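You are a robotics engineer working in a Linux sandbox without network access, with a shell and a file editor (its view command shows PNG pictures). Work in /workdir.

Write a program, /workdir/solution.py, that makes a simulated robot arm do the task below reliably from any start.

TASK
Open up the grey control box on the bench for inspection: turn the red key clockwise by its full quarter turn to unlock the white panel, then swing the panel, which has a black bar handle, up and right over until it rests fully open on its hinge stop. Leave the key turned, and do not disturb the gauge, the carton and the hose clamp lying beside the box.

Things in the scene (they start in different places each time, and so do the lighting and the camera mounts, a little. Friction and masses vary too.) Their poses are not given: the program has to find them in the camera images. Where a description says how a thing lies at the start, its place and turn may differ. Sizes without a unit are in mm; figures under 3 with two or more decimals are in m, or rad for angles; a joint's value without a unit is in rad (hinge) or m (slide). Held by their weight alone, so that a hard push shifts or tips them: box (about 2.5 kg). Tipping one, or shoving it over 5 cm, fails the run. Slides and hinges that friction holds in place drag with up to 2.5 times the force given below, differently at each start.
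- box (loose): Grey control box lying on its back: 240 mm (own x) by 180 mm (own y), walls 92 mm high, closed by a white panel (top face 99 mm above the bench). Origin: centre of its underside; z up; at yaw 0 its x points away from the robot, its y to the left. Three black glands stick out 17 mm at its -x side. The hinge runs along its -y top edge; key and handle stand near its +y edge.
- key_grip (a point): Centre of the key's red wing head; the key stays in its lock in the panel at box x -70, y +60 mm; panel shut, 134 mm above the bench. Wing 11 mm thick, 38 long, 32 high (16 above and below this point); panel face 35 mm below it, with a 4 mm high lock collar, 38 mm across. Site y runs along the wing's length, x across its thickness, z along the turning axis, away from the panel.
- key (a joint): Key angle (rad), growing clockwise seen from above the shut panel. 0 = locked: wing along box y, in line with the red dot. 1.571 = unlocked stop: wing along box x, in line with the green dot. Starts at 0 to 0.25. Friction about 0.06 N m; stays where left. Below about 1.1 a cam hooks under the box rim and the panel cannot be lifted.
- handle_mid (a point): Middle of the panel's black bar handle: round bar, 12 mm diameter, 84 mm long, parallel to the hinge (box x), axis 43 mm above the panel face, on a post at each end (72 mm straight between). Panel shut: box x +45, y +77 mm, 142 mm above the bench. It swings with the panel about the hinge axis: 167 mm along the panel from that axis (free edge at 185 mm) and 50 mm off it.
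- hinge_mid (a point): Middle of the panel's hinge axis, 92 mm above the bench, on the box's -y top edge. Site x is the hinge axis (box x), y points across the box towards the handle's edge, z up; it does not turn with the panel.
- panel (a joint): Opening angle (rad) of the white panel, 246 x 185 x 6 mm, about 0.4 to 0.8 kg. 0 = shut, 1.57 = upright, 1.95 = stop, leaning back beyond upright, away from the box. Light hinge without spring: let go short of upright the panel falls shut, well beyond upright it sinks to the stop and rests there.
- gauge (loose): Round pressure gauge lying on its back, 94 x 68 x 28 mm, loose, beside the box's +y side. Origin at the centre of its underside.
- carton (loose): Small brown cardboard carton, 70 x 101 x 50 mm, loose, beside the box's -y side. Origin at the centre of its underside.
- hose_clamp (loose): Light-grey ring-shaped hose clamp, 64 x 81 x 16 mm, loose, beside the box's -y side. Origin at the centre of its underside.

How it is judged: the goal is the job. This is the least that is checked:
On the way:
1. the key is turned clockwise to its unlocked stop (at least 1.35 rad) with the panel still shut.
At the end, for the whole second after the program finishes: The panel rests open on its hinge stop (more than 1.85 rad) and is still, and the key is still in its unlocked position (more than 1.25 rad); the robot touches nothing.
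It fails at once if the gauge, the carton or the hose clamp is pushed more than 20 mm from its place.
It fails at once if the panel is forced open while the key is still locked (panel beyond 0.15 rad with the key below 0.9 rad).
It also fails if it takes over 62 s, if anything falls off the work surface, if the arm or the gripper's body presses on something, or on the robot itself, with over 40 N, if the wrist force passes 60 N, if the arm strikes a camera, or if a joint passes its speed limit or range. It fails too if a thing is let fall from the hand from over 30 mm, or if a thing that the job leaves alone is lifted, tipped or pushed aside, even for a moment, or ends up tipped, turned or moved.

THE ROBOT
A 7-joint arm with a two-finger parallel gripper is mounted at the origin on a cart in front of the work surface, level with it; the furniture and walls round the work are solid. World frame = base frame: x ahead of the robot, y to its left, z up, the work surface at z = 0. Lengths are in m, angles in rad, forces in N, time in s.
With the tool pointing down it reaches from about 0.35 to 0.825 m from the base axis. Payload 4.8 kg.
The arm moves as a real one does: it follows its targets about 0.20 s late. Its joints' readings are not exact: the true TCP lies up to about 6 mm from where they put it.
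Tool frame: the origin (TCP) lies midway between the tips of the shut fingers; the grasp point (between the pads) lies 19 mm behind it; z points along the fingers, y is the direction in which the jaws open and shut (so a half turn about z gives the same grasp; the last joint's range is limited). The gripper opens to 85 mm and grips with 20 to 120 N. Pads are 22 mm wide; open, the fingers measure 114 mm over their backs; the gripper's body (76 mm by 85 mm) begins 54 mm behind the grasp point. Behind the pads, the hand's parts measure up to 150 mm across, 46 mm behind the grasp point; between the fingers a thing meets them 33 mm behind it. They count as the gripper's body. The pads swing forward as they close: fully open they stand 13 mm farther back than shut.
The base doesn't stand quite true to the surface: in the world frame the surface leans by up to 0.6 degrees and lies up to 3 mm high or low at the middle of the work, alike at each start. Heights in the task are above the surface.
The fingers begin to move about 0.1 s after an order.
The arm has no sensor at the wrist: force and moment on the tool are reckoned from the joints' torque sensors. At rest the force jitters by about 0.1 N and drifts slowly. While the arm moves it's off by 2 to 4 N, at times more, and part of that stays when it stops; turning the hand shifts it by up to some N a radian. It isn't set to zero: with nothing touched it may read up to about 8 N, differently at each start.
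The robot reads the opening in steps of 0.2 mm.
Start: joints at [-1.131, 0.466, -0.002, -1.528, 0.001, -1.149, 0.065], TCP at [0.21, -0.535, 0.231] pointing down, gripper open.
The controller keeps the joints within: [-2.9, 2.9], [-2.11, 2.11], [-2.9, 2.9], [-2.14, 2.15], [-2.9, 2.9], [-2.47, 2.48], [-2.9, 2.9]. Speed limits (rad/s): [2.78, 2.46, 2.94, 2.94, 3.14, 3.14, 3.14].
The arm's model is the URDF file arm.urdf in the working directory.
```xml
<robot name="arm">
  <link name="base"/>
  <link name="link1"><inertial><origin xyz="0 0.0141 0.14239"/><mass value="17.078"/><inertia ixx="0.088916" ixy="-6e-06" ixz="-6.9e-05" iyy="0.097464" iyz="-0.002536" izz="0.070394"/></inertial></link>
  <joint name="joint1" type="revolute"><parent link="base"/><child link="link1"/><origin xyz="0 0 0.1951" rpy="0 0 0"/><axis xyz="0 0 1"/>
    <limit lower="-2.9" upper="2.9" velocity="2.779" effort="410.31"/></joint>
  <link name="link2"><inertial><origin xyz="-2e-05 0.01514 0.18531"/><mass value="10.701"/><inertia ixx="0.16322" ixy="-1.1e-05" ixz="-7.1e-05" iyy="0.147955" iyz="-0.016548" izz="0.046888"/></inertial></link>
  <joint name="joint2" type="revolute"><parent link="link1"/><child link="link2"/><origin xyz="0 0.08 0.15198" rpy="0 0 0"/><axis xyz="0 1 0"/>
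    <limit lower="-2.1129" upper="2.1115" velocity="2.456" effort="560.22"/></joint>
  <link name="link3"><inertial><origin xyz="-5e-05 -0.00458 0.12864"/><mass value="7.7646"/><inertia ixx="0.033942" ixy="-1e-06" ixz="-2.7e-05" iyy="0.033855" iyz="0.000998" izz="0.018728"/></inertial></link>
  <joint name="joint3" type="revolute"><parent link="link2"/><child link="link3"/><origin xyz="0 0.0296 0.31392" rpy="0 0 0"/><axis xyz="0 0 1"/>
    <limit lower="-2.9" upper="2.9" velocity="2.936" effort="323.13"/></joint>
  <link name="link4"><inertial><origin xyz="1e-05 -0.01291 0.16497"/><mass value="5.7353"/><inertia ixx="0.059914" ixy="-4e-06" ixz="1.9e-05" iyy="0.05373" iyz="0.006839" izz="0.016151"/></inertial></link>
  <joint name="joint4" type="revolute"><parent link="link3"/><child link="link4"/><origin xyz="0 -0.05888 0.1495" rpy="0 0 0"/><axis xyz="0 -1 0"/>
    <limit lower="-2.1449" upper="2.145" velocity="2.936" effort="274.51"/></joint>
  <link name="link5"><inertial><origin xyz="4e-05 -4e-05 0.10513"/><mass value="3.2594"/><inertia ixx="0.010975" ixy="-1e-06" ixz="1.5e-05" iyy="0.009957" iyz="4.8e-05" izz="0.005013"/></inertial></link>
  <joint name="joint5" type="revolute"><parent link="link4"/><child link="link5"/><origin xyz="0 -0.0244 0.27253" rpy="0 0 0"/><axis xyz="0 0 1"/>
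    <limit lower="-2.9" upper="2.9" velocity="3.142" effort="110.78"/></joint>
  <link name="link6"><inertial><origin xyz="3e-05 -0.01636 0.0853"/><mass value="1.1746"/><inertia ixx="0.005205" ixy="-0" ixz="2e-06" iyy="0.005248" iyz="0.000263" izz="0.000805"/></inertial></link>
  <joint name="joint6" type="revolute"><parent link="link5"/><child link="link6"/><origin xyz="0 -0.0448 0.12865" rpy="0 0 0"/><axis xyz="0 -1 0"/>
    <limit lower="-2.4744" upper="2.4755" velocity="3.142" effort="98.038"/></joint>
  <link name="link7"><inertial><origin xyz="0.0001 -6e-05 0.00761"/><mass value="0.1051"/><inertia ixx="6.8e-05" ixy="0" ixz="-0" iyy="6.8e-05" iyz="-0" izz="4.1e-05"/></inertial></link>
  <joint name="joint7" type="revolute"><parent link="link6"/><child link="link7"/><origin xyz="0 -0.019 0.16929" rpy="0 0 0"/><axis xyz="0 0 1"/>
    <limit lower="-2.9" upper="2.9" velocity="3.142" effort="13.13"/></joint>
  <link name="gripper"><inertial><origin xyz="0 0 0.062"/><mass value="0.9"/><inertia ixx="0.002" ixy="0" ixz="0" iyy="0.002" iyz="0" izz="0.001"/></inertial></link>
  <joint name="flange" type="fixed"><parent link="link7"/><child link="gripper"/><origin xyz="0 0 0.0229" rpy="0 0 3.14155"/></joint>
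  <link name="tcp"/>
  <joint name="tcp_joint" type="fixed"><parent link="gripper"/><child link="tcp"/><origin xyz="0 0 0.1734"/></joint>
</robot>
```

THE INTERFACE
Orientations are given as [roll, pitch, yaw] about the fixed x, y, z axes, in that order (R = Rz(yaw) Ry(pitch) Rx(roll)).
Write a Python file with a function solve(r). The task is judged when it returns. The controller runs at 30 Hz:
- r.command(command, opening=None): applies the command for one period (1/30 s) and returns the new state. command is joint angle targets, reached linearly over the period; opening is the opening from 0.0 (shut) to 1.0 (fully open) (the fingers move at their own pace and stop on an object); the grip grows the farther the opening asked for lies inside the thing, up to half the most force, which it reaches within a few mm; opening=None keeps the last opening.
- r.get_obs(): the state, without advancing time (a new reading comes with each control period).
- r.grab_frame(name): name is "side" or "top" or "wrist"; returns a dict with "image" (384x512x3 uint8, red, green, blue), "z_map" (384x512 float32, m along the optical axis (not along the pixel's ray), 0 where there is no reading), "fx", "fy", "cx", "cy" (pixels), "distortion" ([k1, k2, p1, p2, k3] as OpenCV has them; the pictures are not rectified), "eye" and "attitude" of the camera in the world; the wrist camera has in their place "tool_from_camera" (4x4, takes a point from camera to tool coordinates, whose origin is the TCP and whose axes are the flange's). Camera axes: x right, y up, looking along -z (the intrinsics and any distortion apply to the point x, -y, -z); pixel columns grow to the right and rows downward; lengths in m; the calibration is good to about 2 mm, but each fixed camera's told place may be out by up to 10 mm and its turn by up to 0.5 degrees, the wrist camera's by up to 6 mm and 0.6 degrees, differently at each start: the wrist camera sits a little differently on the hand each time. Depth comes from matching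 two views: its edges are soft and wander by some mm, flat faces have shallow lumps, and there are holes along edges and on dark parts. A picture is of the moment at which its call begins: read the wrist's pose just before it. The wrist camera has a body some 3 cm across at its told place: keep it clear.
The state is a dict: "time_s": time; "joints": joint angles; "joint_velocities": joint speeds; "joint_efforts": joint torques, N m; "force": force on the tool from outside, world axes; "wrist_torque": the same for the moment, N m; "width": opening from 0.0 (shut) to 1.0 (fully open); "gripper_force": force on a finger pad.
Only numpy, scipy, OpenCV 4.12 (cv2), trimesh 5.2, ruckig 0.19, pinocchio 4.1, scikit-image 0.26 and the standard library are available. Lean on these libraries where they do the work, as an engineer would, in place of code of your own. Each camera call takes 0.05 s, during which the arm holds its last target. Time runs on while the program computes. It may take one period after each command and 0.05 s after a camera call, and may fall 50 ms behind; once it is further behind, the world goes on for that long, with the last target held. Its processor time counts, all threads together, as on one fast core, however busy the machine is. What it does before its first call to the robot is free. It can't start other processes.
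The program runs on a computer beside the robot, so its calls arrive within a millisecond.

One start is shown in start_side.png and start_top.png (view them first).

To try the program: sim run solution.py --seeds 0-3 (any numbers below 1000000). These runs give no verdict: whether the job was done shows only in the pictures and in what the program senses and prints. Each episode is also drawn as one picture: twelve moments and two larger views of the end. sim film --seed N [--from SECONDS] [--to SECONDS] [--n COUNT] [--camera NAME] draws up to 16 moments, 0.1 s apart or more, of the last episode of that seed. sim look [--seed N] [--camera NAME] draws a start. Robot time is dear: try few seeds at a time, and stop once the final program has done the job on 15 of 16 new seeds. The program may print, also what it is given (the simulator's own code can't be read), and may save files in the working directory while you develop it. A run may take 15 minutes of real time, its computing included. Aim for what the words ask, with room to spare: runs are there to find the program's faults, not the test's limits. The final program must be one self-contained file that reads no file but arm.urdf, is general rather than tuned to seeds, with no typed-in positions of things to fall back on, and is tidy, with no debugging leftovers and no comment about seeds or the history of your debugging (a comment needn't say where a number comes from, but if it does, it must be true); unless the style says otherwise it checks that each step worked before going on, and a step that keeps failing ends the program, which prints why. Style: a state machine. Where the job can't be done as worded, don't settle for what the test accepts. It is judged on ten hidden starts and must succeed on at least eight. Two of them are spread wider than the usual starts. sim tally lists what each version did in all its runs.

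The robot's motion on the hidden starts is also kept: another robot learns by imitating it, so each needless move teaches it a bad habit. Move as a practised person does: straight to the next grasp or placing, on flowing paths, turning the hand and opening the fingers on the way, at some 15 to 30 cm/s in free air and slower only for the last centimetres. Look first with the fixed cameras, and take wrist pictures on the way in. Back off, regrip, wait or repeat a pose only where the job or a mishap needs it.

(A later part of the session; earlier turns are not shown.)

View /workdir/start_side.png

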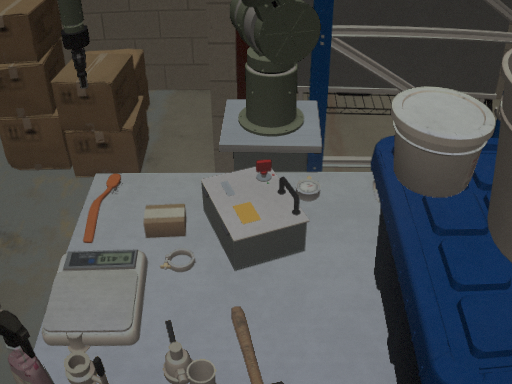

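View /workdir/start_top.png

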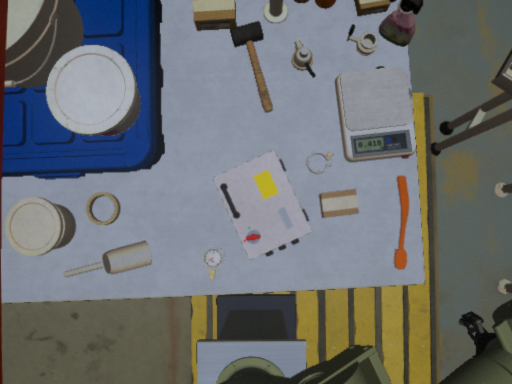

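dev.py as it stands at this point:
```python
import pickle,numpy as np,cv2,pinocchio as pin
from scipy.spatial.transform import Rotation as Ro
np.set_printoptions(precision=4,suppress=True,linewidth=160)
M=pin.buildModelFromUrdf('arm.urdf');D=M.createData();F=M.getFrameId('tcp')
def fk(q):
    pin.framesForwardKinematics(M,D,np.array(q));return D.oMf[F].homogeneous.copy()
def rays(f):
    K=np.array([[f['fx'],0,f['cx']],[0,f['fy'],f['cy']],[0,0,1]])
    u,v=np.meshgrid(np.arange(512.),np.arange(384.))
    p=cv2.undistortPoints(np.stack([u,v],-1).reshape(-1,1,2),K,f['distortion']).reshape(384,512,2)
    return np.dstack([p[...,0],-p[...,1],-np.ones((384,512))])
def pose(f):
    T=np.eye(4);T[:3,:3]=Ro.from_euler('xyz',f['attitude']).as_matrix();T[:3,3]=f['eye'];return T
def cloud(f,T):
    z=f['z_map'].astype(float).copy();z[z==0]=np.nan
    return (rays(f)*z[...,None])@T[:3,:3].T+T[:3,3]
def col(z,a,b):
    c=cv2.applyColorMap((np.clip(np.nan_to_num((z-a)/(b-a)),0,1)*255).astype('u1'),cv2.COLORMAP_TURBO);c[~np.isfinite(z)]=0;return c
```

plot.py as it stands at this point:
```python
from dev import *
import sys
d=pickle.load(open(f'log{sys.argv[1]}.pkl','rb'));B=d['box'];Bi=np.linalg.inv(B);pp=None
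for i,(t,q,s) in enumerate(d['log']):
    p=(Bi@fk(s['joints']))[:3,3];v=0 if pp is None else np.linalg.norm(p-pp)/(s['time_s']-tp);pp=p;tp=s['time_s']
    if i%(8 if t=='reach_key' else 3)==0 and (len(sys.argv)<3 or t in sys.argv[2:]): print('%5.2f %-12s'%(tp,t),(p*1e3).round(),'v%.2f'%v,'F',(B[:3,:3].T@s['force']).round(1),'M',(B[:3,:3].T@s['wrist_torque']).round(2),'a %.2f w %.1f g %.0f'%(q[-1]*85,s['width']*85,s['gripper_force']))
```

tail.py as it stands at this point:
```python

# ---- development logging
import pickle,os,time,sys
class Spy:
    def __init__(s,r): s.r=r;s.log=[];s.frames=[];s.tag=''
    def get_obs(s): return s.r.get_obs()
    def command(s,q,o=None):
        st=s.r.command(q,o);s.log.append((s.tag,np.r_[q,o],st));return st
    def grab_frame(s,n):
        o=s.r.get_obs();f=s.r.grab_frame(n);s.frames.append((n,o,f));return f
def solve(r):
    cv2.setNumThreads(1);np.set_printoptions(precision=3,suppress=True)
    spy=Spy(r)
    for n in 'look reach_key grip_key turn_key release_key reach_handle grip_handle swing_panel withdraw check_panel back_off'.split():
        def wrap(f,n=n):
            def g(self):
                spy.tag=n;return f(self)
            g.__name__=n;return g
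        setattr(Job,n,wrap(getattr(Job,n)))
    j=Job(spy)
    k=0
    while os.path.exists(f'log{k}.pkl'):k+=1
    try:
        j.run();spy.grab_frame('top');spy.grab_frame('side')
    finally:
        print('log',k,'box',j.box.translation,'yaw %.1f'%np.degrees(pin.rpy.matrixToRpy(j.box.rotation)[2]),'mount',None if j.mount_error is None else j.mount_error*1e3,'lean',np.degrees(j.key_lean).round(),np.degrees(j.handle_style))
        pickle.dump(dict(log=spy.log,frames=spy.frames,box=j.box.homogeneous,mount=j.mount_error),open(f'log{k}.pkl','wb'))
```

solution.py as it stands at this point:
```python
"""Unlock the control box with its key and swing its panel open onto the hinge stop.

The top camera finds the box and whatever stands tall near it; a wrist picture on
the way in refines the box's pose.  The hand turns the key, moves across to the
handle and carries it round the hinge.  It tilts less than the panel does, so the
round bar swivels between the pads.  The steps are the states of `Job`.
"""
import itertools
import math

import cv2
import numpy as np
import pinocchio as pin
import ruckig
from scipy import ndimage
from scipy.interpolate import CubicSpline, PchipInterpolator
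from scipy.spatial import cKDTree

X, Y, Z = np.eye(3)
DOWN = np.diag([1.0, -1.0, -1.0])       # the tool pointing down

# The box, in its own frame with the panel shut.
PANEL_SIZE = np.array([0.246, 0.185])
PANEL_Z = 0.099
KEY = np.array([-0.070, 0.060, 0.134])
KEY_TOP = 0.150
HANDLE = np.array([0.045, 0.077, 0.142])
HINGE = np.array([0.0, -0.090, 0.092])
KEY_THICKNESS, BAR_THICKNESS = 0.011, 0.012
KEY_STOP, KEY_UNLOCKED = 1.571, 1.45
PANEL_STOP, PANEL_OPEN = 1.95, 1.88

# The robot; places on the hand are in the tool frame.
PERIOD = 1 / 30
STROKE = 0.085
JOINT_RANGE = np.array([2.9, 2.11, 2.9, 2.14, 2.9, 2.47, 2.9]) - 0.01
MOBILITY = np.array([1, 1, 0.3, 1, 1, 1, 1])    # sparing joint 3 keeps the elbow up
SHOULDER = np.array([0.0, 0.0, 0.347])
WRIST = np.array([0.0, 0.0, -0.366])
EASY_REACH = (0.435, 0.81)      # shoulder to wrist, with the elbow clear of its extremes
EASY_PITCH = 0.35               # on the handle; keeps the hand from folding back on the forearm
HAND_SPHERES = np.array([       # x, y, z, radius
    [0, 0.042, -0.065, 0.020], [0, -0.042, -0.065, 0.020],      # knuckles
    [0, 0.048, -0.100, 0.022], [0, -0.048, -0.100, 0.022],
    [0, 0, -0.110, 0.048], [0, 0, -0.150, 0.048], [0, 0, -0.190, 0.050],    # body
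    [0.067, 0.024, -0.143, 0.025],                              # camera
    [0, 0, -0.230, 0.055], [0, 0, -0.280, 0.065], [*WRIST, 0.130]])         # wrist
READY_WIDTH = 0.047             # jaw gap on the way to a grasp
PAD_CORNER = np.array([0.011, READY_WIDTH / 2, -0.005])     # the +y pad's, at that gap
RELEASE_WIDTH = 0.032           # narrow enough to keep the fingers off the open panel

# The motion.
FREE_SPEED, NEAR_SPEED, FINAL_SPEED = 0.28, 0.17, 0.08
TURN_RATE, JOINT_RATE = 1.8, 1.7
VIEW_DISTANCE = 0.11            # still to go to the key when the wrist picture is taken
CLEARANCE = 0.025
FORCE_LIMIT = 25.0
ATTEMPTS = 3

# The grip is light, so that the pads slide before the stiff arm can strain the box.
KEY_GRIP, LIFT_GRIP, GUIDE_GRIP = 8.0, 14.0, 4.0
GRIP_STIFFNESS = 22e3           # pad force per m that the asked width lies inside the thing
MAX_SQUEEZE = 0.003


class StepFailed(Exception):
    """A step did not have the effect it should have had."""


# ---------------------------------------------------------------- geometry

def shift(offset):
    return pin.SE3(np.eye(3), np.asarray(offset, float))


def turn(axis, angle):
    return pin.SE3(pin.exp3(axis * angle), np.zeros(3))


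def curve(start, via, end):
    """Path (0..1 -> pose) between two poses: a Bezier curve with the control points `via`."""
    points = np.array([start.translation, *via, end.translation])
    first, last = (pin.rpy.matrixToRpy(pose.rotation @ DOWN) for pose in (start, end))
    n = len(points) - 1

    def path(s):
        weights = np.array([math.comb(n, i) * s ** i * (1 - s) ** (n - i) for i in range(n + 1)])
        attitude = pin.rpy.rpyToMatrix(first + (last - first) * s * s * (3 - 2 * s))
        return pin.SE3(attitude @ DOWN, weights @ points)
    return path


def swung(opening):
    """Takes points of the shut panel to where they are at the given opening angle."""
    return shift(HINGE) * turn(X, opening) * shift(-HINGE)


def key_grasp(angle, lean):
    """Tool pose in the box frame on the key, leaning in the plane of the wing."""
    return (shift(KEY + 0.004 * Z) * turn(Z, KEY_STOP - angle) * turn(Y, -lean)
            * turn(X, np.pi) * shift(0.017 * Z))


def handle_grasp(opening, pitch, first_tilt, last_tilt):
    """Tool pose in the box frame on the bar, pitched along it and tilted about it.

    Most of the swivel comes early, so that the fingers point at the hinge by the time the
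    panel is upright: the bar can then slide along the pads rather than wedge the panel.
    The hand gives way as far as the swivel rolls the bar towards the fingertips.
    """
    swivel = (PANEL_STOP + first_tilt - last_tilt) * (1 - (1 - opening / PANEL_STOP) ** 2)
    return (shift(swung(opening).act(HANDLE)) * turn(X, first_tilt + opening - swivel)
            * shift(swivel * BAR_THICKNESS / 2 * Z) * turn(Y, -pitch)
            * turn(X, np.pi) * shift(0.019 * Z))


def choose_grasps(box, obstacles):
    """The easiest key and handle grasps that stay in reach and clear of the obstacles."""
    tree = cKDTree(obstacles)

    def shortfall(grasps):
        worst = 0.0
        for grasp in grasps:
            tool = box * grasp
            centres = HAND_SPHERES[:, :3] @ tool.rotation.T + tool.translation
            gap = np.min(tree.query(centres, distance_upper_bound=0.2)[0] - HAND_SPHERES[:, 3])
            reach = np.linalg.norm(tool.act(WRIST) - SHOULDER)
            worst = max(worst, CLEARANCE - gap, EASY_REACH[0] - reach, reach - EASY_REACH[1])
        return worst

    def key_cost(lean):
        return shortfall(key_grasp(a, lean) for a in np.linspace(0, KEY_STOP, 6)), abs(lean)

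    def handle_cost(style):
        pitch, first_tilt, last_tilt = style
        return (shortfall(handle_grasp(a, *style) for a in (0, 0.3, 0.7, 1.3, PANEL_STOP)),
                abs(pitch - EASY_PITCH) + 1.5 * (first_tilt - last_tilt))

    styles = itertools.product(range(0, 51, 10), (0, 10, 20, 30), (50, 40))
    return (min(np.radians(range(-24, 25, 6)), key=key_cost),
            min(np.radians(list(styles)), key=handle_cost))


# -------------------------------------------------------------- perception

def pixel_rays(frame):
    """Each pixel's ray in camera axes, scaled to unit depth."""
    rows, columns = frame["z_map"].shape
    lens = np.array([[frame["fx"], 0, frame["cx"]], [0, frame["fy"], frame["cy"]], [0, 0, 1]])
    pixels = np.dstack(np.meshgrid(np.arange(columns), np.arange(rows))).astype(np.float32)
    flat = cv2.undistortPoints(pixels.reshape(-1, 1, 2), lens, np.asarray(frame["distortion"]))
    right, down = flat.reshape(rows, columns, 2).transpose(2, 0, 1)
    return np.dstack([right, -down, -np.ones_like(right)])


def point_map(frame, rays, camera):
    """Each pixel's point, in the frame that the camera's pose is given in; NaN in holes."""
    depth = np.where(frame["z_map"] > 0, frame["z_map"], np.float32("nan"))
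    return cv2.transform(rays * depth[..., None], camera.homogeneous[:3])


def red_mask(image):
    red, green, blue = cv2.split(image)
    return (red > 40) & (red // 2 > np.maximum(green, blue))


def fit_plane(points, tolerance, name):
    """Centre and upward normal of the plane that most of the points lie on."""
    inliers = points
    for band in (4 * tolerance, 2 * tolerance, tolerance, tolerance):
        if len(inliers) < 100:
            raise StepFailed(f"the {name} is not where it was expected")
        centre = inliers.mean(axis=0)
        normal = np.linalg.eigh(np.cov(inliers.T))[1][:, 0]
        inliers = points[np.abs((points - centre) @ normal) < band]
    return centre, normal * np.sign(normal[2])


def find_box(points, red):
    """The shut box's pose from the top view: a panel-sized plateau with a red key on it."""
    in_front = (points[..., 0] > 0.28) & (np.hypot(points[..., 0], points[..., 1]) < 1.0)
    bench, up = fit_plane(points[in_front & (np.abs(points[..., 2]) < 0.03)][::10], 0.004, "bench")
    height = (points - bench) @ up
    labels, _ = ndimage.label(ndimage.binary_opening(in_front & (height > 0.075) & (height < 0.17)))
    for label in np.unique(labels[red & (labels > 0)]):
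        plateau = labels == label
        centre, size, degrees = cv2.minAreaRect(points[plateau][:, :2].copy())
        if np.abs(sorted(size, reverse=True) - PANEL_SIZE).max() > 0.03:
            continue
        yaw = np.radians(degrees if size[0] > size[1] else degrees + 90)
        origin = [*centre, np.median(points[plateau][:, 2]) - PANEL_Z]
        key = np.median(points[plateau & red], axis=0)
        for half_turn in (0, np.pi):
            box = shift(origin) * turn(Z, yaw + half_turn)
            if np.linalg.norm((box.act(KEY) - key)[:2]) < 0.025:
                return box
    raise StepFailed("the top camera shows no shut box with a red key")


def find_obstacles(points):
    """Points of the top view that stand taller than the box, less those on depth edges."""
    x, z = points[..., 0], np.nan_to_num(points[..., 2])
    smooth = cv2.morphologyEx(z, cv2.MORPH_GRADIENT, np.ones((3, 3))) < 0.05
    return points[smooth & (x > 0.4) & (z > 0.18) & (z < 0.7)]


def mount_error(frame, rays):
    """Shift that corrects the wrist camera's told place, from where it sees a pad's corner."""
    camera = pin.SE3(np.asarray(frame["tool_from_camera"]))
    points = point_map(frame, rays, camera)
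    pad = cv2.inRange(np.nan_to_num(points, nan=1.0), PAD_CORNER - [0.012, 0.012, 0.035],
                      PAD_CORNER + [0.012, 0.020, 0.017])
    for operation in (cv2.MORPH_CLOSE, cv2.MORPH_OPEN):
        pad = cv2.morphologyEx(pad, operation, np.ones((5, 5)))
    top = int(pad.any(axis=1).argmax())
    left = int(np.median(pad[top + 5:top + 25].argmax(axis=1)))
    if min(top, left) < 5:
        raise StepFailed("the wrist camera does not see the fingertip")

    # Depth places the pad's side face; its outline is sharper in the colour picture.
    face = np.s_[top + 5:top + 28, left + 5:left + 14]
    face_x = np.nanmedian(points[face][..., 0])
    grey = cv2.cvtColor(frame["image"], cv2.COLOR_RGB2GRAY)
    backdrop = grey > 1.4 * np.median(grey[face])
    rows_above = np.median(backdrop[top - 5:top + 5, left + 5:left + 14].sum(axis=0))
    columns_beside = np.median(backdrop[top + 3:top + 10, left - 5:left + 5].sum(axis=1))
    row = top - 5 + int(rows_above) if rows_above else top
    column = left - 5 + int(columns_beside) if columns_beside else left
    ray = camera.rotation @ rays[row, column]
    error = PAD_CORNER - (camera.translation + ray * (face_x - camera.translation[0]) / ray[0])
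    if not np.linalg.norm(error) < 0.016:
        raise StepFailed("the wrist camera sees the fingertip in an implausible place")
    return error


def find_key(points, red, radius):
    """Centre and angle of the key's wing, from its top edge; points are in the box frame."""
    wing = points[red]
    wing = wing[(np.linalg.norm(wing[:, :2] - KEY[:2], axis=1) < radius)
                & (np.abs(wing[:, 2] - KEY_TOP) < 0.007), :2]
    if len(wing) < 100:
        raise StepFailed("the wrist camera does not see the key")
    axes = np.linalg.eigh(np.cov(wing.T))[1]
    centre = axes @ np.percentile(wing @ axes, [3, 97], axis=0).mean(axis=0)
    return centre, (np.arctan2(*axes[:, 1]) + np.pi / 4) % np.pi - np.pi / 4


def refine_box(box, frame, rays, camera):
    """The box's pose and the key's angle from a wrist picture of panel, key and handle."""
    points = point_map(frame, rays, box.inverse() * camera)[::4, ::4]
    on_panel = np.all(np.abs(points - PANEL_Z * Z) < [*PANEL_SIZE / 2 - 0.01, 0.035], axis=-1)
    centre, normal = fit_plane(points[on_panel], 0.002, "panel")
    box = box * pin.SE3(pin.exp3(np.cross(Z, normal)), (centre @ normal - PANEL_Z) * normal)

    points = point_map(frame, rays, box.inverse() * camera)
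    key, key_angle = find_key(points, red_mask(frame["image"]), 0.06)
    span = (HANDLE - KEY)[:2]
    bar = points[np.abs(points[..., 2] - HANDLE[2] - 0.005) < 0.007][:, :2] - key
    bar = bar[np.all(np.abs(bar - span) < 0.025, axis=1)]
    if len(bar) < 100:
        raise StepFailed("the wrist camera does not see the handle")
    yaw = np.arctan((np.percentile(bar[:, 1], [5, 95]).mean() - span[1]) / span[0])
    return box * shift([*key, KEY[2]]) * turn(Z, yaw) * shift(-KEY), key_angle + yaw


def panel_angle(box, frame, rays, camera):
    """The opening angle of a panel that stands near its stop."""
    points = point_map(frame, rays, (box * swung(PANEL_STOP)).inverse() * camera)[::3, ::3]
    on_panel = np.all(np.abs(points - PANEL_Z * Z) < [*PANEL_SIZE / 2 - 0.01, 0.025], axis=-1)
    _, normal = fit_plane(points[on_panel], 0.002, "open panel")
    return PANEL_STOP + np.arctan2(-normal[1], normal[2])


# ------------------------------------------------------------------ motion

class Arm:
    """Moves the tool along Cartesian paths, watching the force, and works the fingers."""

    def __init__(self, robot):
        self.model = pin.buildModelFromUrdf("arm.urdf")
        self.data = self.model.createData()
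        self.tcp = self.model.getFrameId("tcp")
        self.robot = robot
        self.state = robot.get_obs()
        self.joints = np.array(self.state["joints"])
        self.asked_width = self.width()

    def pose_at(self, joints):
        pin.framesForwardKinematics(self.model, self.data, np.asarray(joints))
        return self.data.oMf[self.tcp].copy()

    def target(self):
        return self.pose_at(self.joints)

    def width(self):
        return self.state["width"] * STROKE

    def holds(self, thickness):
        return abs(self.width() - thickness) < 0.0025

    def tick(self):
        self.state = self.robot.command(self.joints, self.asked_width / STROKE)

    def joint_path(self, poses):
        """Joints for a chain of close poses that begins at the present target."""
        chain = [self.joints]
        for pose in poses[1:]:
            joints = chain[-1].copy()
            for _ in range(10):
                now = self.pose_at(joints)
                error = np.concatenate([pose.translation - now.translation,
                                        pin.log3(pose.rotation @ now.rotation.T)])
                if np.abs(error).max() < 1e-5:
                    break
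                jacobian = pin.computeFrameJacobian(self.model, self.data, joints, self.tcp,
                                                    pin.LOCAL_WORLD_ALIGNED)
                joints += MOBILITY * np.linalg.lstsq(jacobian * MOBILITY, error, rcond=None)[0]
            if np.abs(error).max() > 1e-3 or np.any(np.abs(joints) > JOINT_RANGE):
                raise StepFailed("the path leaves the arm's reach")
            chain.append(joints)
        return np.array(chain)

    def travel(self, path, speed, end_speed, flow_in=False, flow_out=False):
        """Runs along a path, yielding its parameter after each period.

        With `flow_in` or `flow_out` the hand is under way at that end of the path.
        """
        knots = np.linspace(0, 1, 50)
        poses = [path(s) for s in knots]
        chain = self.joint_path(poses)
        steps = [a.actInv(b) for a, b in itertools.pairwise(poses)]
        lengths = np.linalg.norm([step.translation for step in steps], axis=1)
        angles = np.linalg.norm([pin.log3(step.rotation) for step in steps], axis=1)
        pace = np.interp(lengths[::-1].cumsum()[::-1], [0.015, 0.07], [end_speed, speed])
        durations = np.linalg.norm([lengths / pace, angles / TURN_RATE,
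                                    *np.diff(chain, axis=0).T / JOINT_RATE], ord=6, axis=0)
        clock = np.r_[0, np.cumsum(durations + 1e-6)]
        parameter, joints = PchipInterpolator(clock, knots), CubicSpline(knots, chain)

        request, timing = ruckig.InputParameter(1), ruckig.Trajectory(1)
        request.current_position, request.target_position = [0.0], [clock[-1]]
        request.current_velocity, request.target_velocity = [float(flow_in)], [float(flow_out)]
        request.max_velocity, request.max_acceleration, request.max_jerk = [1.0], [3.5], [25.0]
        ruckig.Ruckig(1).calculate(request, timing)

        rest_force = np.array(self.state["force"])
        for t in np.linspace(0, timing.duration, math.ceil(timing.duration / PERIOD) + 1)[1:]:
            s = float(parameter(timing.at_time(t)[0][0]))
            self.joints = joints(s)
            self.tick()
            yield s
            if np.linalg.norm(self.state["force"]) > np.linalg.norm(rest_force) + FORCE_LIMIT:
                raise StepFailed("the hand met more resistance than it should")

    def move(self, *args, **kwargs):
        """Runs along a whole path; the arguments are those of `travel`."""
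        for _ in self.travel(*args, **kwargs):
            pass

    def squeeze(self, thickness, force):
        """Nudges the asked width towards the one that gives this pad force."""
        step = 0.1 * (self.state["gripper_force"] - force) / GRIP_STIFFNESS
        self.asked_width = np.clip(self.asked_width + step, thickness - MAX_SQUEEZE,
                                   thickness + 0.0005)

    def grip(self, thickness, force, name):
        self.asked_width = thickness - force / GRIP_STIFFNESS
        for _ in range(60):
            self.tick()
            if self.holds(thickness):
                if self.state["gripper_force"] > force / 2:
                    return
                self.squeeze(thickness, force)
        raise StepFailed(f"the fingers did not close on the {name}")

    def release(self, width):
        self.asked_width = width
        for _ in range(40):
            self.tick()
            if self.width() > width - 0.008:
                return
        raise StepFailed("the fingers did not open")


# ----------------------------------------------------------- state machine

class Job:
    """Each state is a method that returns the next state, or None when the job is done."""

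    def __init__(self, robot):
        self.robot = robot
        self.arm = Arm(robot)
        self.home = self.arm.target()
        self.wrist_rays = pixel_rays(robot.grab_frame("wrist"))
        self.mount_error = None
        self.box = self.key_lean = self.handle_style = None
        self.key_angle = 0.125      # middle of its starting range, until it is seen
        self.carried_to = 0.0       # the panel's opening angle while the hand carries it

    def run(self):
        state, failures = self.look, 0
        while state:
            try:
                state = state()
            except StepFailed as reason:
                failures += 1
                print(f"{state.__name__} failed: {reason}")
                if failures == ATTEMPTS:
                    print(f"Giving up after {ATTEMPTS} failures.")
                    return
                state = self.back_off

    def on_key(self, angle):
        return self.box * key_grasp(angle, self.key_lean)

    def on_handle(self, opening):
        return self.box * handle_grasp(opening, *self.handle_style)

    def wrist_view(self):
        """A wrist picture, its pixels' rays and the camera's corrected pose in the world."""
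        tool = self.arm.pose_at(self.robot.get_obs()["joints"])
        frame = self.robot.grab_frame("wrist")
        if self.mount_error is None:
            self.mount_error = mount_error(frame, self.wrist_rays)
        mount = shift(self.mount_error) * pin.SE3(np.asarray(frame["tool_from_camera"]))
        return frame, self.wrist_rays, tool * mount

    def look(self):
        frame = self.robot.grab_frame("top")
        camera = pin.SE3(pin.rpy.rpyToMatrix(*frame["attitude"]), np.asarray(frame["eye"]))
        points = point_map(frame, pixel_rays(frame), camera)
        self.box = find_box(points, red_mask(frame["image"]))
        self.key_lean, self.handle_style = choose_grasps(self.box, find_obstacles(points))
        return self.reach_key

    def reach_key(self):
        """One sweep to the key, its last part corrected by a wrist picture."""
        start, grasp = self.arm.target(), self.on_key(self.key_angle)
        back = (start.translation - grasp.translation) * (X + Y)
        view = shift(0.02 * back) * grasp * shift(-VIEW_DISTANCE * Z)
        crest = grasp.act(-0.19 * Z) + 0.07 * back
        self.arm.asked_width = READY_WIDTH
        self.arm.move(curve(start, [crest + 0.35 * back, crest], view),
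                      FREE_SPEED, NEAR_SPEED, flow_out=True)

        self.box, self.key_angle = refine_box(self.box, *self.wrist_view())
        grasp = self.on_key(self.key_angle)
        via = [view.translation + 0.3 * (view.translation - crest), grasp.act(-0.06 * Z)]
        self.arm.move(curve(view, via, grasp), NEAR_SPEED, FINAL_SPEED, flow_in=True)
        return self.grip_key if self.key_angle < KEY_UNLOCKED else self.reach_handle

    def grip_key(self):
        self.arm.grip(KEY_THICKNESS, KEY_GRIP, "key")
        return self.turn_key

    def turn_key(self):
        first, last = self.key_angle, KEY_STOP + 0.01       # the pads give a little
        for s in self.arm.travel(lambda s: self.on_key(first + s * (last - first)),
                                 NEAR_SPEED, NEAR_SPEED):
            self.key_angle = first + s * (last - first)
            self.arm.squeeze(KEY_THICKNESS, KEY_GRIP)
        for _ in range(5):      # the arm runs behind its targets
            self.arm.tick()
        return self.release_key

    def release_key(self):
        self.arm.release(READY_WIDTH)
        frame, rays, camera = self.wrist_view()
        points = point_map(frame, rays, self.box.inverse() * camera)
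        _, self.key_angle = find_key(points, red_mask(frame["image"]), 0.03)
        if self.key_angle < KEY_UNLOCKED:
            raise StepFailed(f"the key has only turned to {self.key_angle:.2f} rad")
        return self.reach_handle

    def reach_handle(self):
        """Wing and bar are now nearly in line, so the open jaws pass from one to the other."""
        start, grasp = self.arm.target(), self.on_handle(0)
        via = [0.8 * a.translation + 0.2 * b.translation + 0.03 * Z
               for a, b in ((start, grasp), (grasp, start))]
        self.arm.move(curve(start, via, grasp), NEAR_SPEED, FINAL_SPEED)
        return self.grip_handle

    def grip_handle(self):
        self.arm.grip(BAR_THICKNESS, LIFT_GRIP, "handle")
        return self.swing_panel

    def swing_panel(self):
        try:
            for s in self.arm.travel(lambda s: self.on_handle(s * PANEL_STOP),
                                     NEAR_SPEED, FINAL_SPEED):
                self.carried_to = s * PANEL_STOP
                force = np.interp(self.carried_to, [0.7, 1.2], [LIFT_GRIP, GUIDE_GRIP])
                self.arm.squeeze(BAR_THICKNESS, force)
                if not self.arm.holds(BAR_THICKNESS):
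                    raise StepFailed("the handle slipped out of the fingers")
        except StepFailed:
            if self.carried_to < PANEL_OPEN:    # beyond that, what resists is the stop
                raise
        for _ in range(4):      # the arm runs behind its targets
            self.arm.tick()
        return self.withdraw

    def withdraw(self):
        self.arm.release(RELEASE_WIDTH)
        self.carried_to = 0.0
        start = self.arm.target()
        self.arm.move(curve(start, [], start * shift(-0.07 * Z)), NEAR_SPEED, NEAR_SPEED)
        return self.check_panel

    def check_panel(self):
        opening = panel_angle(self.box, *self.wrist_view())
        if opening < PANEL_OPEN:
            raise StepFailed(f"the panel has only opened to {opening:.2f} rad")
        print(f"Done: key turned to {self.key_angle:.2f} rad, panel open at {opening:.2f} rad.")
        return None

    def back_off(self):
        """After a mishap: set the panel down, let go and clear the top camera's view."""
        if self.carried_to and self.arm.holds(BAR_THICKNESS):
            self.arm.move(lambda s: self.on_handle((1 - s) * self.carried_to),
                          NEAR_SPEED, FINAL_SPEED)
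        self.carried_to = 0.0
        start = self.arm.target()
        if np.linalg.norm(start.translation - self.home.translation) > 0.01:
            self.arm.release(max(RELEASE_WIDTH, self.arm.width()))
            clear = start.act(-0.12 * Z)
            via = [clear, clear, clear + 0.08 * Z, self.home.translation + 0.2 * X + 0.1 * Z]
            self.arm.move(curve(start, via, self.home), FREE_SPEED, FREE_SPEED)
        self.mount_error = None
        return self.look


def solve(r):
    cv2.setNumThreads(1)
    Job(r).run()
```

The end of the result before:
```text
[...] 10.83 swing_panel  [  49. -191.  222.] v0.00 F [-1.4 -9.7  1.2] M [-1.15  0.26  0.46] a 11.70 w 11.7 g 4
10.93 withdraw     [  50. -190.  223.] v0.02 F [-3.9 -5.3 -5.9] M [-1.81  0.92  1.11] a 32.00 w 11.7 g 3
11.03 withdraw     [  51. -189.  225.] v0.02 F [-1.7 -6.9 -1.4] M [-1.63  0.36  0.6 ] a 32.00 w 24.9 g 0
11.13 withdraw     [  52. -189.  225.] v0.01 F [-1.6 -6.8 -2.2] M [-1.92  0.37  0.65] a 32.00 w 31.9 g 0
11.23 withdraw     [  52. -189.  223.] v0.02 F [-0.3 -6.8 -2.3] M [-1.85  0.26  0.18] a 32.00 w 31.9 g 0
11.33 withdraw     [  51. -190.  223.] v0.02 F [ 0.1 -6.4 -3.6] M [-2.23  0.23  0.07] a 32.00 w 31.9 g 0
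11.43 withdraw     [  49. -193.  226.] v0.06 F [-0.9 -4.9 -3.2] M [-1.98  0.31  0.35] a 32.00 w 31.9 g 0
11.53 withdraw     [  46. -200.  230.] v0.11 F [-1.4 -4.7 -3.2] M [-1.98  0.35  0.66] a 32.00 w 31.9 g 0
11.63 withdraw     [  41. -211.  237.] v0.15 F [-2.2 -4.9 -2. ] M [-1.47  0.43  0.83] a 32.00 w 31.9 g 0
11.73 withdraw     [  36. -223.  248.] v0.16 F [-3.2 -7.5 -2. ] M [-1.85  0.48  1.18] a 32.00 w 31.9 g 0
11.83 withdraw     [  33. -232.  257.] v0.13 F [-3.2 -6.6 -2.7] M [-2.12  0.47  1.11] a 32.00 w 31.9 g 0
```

```bash
cd /workdir; cat > an3.py <<'E'
from dev import *
d=pickle.load(open('log1.pkl','rb'));Bi=np.linalg.inv(d['box']);ims=[]
n,o,f=d['frames'][3];S=np.eye(4);S[:3,3]=d['mount'];P=(cloud(f,Bi@fk(o['joints'])@S@f['tool_from_camera'])-[-.07,.06,0])*1e3
im=f['image'].astype(float);red=(im[...,0]>2*im[...,1])&(im[...,0]>40)
for y in range(-12,12):
    m=red&(abs(P[...,0])<3)&(abs(P[...,1]-y)<.5)
    if m.any():print(y,m.sum(),np.percentile(P[m][:,2],[5,50,95]).round(1))
h=pickle.load(open('hov0.pkl','rb'))
for f in (f,h['w'][3][1],h['w'][4][1]): ims.append(cv2.resize(f['image'][130:330,130:290,::-1],None,fx=3.5,fy=3.5,interpolation=cv2.INTER_CUBIC))
cv2.imwrite('m.png',np.hstack(ims))
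E
python an3.py
```

View /workdir/m.png

```text
-11 4 [113.  114.2 165.8]
-10 37 [114.5 117.2 119.1]
-9 49 [112.7 119.  120. ]
-8 30 [113.4 119.4 120.2]
-7 177 [121.  136.7 146.6]
-6 59 [145.9 148.2 149.4]
-5 50 [147.7 148.8 149.4]
-4 51 [148.2 149.2 150.1]
-3 51 [148.5 149.4 150.1]
-2 53 [148.7 149.7 150.5]
-1 42 [148.5 149.4 150.1]
0 47 [148.4 149.2 150.1]
1 43 [148.2 149.1 150. ]
2 41 [147.6 148.4 149.2]
3 15 [145.8 147.1 147.9]
4 4 [140.9 144.5 145.1]
5 7 [136.7 138.1 140.2]
6 1 [135.5 135.5 135.5]
8 4 [123.1 123.6 125.8]
9 3 [120.8 121.4 122. ]
11 1 [114.2 114.2 114.2]
```

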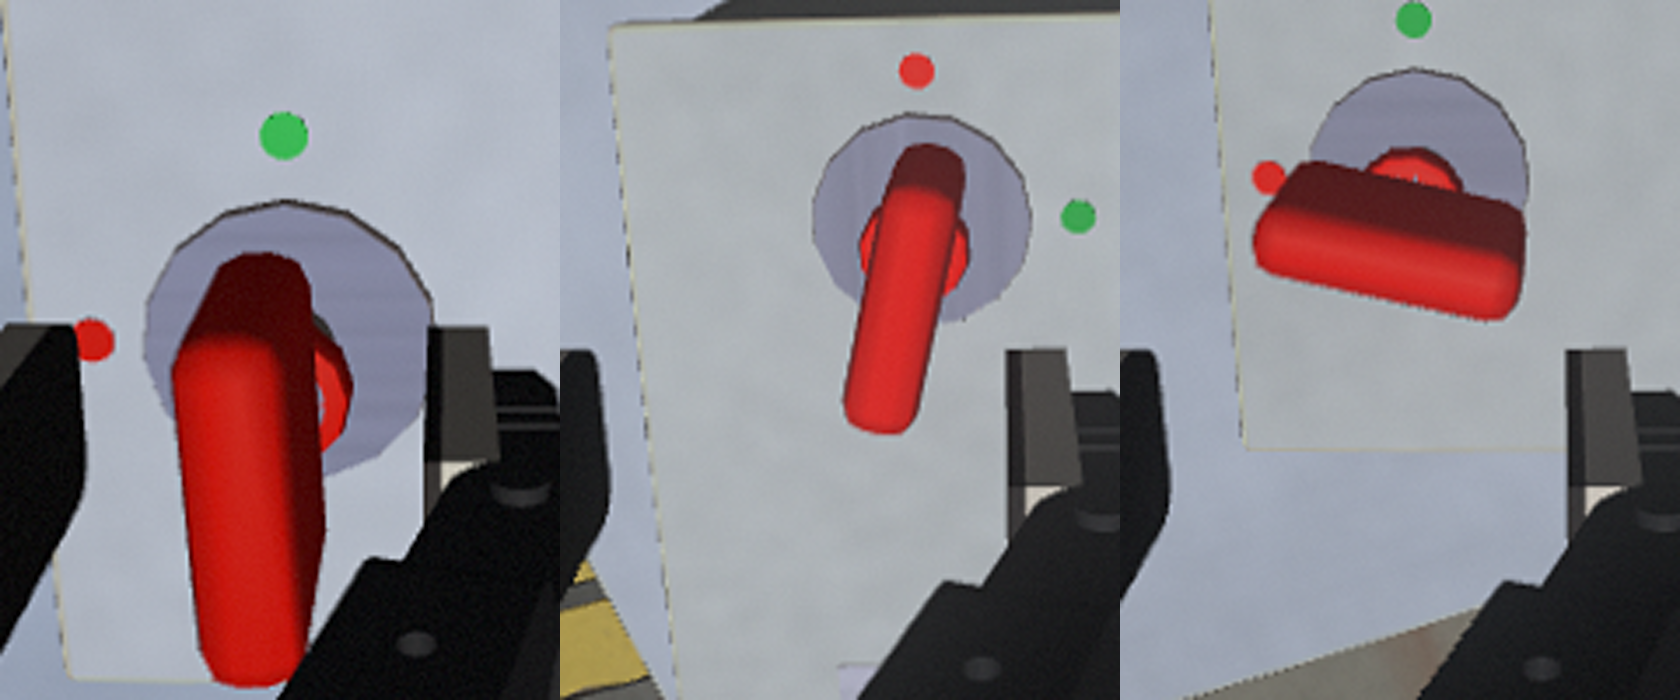

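```bash
cd /workdir; python - <<'E'
s=open('solution.py').read()
def rep(a,b):
    global s
    assert s.count(a)==1,a
    s=s.replace(a,b)
rep('''leaning in the plane of the wing."""
    return (shift(KEY + 0.004 * Z)''','''leaning in the plane of the wing.

    The fingertips stay well above the round hub at the foot of the wing.
    """
    return (shift(KEY + 0.006 * Z)''')
rep("shift(0.017 * Z)","shift(0.010 * Z)")
rep("KEY_STOP + 0.01 ","KEY_STOP + 0.03 ")
open('solution.py','w').write(s)
E
cat > summ.py <<'E'
import sys,pickle
from solution import *
np.set_printoptions(precision=1,suppress=True,linewidth=170)
for k in sys.argv[1:]:
    d=pickle.load(open(f'log{k}.pkl','rb'));R=d['box'][:3,:3];L=d['log'];s=f'log{k}'
    for ref,tag in(('grip_key','turn_key'),('grip_handle','swing_panel')):
        F0=[l[2]['force'] for l in L if l[0]==ref][4];F=(np.array([l[2]['force'] for l in L if l[0]==tag])-F0)@R
        s+=f' {tag} {F.min(0)} {F.max(0)} g{max(l[2]["gripper_force"] for l in L if l[0]==tag):.0f}'
    print(s)
E
cat solution.py tail.py > t.py; sim run t.py --seeds 9,23,24; python summ.py 2 3 4
```

```text
seed 9: ran (14.65 s)
  peaks (forces smoothed over 0.04 s; joint_speed as a share of its limit): {'wrist_N': 21.49, 'joint_speed': 0.51}
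  printed:
    Done: key turned to 1.55 rad, panel open at 1.94 rad.
    log 2 box [ 0.68   0.042 -0.003] yaw 27.2 mount [ 0.203 -3.051  3.943] lean 0.0 [50.  0. 50.]
seed 23: stopped at 8.31 s: the arm or the gripper's body pressed on something with over 40 N (gripper body on tote_b_c0) (8.31 s)
  peaks (forces smoothed over 0.04 s; joint_speed as a share of its limit): {'wrist_N': 33.7, 'joint_speed': 0.49}
  printed:
    log 2 box [ 0.613  0.086 -0.005] yaw 0.2 mount [ 1.655 -1.908  7.032] lean 0.0 [30.  0. 50.]
seed 24: ran (13.72 s)
  peaks (forces smoothed over 0.04 s; joint_speed as a share of its limit): {'wrist_N': 18.74, 'joint_speed': 0.48}
  printed:
    Done: key turned to 1.57 rad, panel open at 1.94 rad.
    log 2 box [ 0.511  0.068 -0.005] yaw 13.2 mount [-4.299  4.053  0.156] lean 0.0 [20.  0. 50.]
seed 9 drawn, picture: /workdir/pics/film_10_9.png
seed 23 drawn, picture: /workdir/pics/film_10_23.png
seed 24 drawn, picture: /workdir/pics/film_10_24.png
3 run
log2 turn_key [ 0.5 -8.1 -7.1] [11.6  1.  20.1] g15 swing_panel [ -4.8  -9.7 -12.3] [ 6.1  4.2 18.5] g16
Traceback (most recent call last):
  File "/workdir/summ.py", line 5, in <module>
    d=pickle.load(open(f'log{k}.pkl','rb'));R=d['box'][:3,:3];L=d['log'];s=f'log{k}'
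                  ~~~~^^^^^^^^^^^^^^^^^^^^
FileNotFoundError: [Errno 2] No such file or directory: 'log3.pkl'
```

View /workdir/pics/film_10_23.png

View /workdir/pics/film_10_9.png

```bash
cd /workdir; ls; python plot.py 2 grip_key turn_key release_key grip_handle swing_panel; python -c "
import pickle;print(pickle.load(open('log2.pkl','rb'))['box'])"
```

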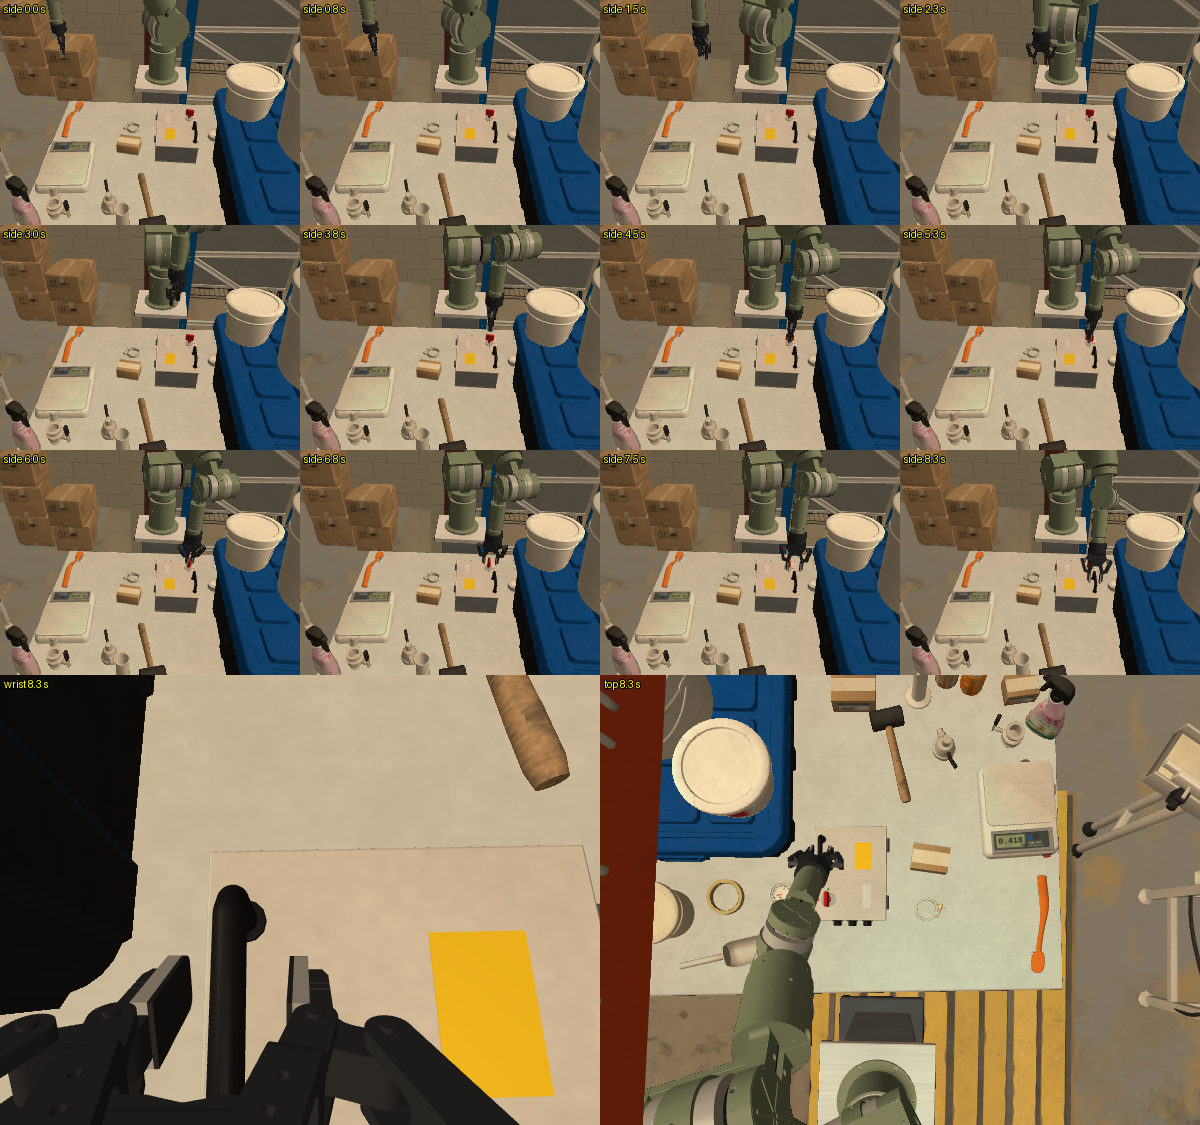

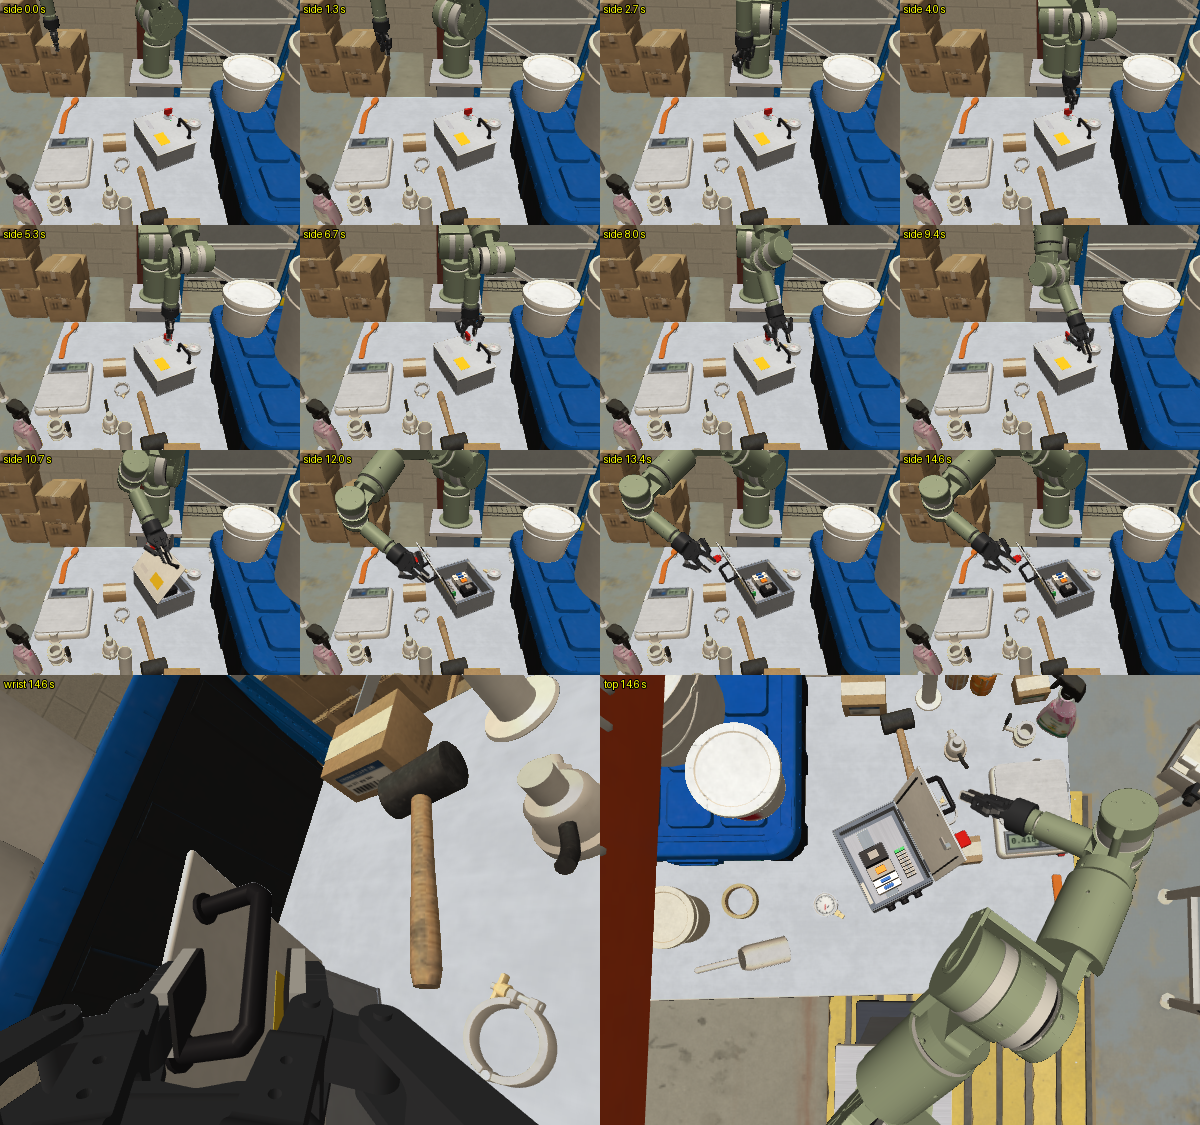

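```text
an.py
an2.py
an3.py
arm.urdf
cap.py
cap0.pkl
cap2.py
dev.py
hov0.pkl
hov1.pkl
hov2.pkl
log0.pkl
log1.pkl
log2.pkl
looks
m.png
off.py
pics
plot.py
solution.py
start_side.png
start_top.png
summ.py
survey.npy
survey.py
t.py
tail.py
 4.48 grip_key     [-70.  61. 130.] v0.01 F [-5.2  5.  -0.8] M [-0.13 -0.21 -0.67] a 10.64 w 47.0 g 0
 4.58 grip_key     [-70.  60. 130.] v0.00 F [-5.1  4.5  0.3] M [-0.18 -0.14 -0.65] a 10.64 w 33.8 g 0
 4.68 grip_key     [-70.  60. 130.] v0.00 F [-5.2  4.   0.4] M [-0.16 -0.13 -0.59] a 10.64 w 18.9 g 0
 4.78 turn_key     [-70.  60. 130.] v0.01 F [-3.5  3.   6.7] M [-0.34 -0.31 -0.68] a 10.64 w 10.9 g 8
 4.88 turn_key     [-70.  60. 130.] v0.00 F [-3.9  2.9  6.8] M [-0.42 -0.17 -0.68] a 10.64 w 10.9 g 9
 4.98 turn_key     [-70.  60. 130.] v0.00 F [-3.9  3.3  6.2] M [-0.32 -0.24 -0.57] a 10.65 w 10.9 g 8
 5.08 turn_key     [-70.  60. 130.] v0.00 F [1.2 5.1 1.5] M [-0.04 -1.15 -0.47] a 10.64 w 10.9 g 7
 5.18 turn_key     [-70.  60. 130.] v0.01 F [-1.2  4.8 -5. ] M [ 0.01 -0.8  -0.47] a 10.63 w 10.9 g 7
 5.28 turn_key     [-71.  59. 130.] v0.01 F [-2.4  4.5 -4.8] M [ 0.21 -0.92 -0.44] a 10.62 w 10.9 g 7
 5.38 turn_key     [-72.  58. 130.] v0.01 F [ 1.5  1.3 -7. ] M [ 0.06 -1.05 -0.12] a 10.61 w 10.7 g 8
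 5.48 turn_key     [-73.  58. 130.] v0.01 F [ 5.8 -0.4 17.9] M [-0.55 -2.25 -0.14] a 10.63 w 10.9 g 11
 5.58 turn_key     [-73.  58. 130.] v0.00 F [ 4.8  2.1 11.1] M [-0.83 -1.4  -0.4 ] a 10.67 w 10.9 g 10
 5.68 turn_key     [-74.  58. 130.] v0.00 F [ 6.7 -1.6 11.2] M [-0.85 -1.69 -0.07] a 10.70 w 10.9 g 10
 5.78 turn_key     [-73.  58. 130.] v0.00 F [ 4.3 -2.3 12.7] M [-1.02 -1.43 -0.02] a 10.73 w 10.9 g 10
 5.88 turn_key     [-73.  58. 130.] v0.00 F [ 3.4 -2.5 12.1] M [-1.23 -1.53  0.02] a 10.77 w 10.9 g 11
 5.98 turn_key     [-73.  57. 130.] v0.00 F [ 3.9 -1.  13.6] M [-1.4  -1.23 -0.16] a 10.80 w 10.9 g 10
 6.08 turn_key     [-73.  57. 130.] v0.00 F [ 3.4 -3.3 15.5] M [-1.34 -1.   -0.  ] a 10.82 w 10.9 g 9
 6.18 turn_key     [-73.  57. 130.] v0.00 F [ 3.2 -3.4 13.7] M [-1.57 -1.07 -0.  ] a 10.82 w 10.9 g 8
 6.28 turn_key     [-73.  57. 130.] v0.00 F [ 2.6 -3.  14.7] M [-1.15 -0.81  0.32] a 10.82 w 10.9 g 15
 6.38 release_key  [-73.  57. 130.] v0.00 F [ 0.9 -2.4 16. ] M [-1.03 -0.68  0.45] a 47.00 w 10.9 g 17
 6.48 release_key  [-73.  58. 129.] v0.01 F [-1.   0.9 -1.9] M [-0.18 -0.19 -0.  ] a 47.00 w 24.1 g 0
 6.58 release_key  [-73.  59. 129.] v0.01 F [-1.3  2.6 -2. ] M [-0.2  -0.16 -0.1 ] a 47.00 w 39.0 g 0
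 9.03 grip_handle  [ 64.  78. 132.] v0.01 F [-1.9  2.6 -1.8] M [-0.02  0.5  -0.05] a 11.36 w 47.0 g 0
 9.13 grip_handle  [ 63.  78. 131.] v0.01 F [-2.5  2.2 -0.6] M [0.05 0.57 0.02] a 11.36 w 33.8 g 0
 9.23 grip_handle  [ 61.  78. 130.] v0.02 F [-2.4 -7.5  6.2] M [-0.84  0.12 -1.12] a 11.36 w 18.9 g 4
 9.33 swing_panel  [ 61.  77. 130.] v0.00 F [ 3.6  3.6 -2.8] M [0.09 0.31 0.19] a 11.31 w 11.7 g 13
 9.43 swing_panel  [ 60.  77. 130.] v0.00 F [3.7 4.2 0.9] M [ 0.19 -0.25  0.36] a 11.29 w 11.5 g 14
 9.53 swing_panel  [ 60.  77. 130.] v0.00 F [ 2.7  5.3 -0.8] M [0.35 0.16 0.6 ] a 11.29 w 11.5 g 14
 9.63 swing_panel  [ 60.  77. 132.] v0.02 F [ 4.1  2.9 -4.2] M [0.05 0.4  0.38] a 11.30 w 11.5 g 16
 9.73 swing_panel  [ 56.  75. 134.] v0.06 F [ 1.1  2.9 -5.5] M [0.15 0.71 0.19] a 11.33 w 11.5 g 15
 9.83 swing_panel  [ 52.  73. 142.] v0.11 F [ 0.   3.5 -6.4] M [0.15 0.9  0.07] a 11.35 w 11.5 g 13
 9.93 swing_panel  [ 52.  67. 157.] v0.17 F [-5.   3.6 -8.7] M [-0.04  1.3   0.06] a 11.33 w 11.5 g 12
10.03 swing_panel  [ 53.  59. 172.] v0.18 F [-4.8  2.  -8.6] M [-0.21  1.41 -0.09] a 11.29 w 11.5 g 11
10.13 swing_panel  [ 54.  50. 186.] v0.16 F [ 0.8  6.4 -2.6] M [0.55 0.46 0.6 ] a 11.25 w 11.5 g 10
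10.23 swing_panel  [ 54.  39. 198.] v0.16 F [-2.1  6.5 -3.3] M [0.48 0.8  0.32] a 11.20 w 11.5 g 11
10.33 swing_panel  [ 55.  29. 210.] v0.15 F [-3.7  5.8 -5.4] M [0.37 1.05 0.37] a 11.15 w 11.4 g 11
10.43 swing_panel  [ 55.  18. 220.] v0.15 F [-6.7  5.8 -4.5] M [0.31 1.72 0.02] a 11.14 w 11.4 g 12
10.53 swing_panel  [ 56.   5. 231.] v0.18 F [ -2.7   1.4 -10. ] M [-0.24  1.81 -0.37] a 11.16 w 11.4 g 12
10.63 swing_panel  [ 57. -10. 242.] v0.19 F [ -2.8   1.1 -12.3] M [-0.38  1.88 -0.07] a 11.20 w 11.4 g 12
10.73 swing_panel  [ 57. -26. 251.] v0.17 F [ -0.6   2.1 -12. ] M [-0.33  1.91 -0.07] a 11.27 w 11.4 g 12
10.83 swing_panel  [ 58. -41. 256.] v0.16 F [-0.3  4.7 -7.1] M [-0.01  1.47 -0.01] a 11.37 w 11.4 g 12
10.93 swing_panel  [ 58. -57. 260.] v0.16 F [-6.1  6.8  1.2] M [0.43 0.69 0.55] a 11.48 w 11.4 g 12
11.03 swing_panel  [ 59. -74. 262.] v0.17 F [-3.1  3.4  0.1] M [0.18 0.18 0.57] a 11.57 w 11.5 g 9
11.13 swing_panel  [ 59. -91. 263.] v0.17 F [-1.9  5.9  1.3] M [0.16 0.1  0.15] a 11.62 w 11.5 g 7
11.23 swing_panel  [  59. -109.  262.] v0.18 F [1.3 3.3 4.1] M [ 0.24 -0.11 -0.03] a 11.65 w 11.7 g 5
11.33 swing_panel  [  58. -126.  259.] v0.18 F [1.2 3.  3.5] M [ 0.07 -0.18 -0.26] a 11.67 w 11.7 g 5
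11.43 swing_panel  [  58. -142.  254.] v0.16 F [-1.5 -0.1  8.2] M [ 0.08 -0.65 -0.36] a 11.67 w 11.7 g 5
11.53 swing_panel  [  58. -156.  248.] v0.14 F [-1.5 -2.6  9. ] M [-0.06 -0.93 -0.62] a 11.69 w 11.7 g 5
11.63 swing_panel  [  58. -168.  242.] v0.12 F [ 0.  -3.8  8.4] M [-0.1  -0.75 -0.8 ] a 11.70 w 11.7 g 5
11.73 swing_panel  [  58. -176.  236.] v0.10 F [ 0.7 -3.4  5.3] M [-0.31 -0.89 -0.91] a 11.70 w 11.7 g 4
11.83 swing_panel  [  57. -184.  231.] v0.09 F [ 1.4 -3.2  5.9] M [-0.32 -0.71 -1.1 ] a 11.71 w 11.7 g 4
11.93 swing_panel  [  57. -189.  226.] v0.07 F [-0.1 -6.5  6.1] M [-0.29 -0.63 -0.94] a 11.71 w 11.7 g 4
12.03 swing_panel  [  56. -192.  223.] v0.02 F [-4.6 -1.1 12.7] M [ 0.73 -1.25  0.08] a 11.72 w 11.7 g 5
12.13 swing_panel  [  56. -193.  222.] v0.01 F [-4.7  0.5 14.3] M [ 0.93 -1.25  0.2 ] a 11.72 w 11.7 g 5
[[ 0.88928984 -0.45708648 -0.01534704  0.67962253]
 [ 0.45704268  0.88942134 -0.00645436  0.04234414]
 [ 0.01660018 -0.00127445  0.9998614  -0.00344772]
 [ 0.          0.          0.          1.        ]]
```

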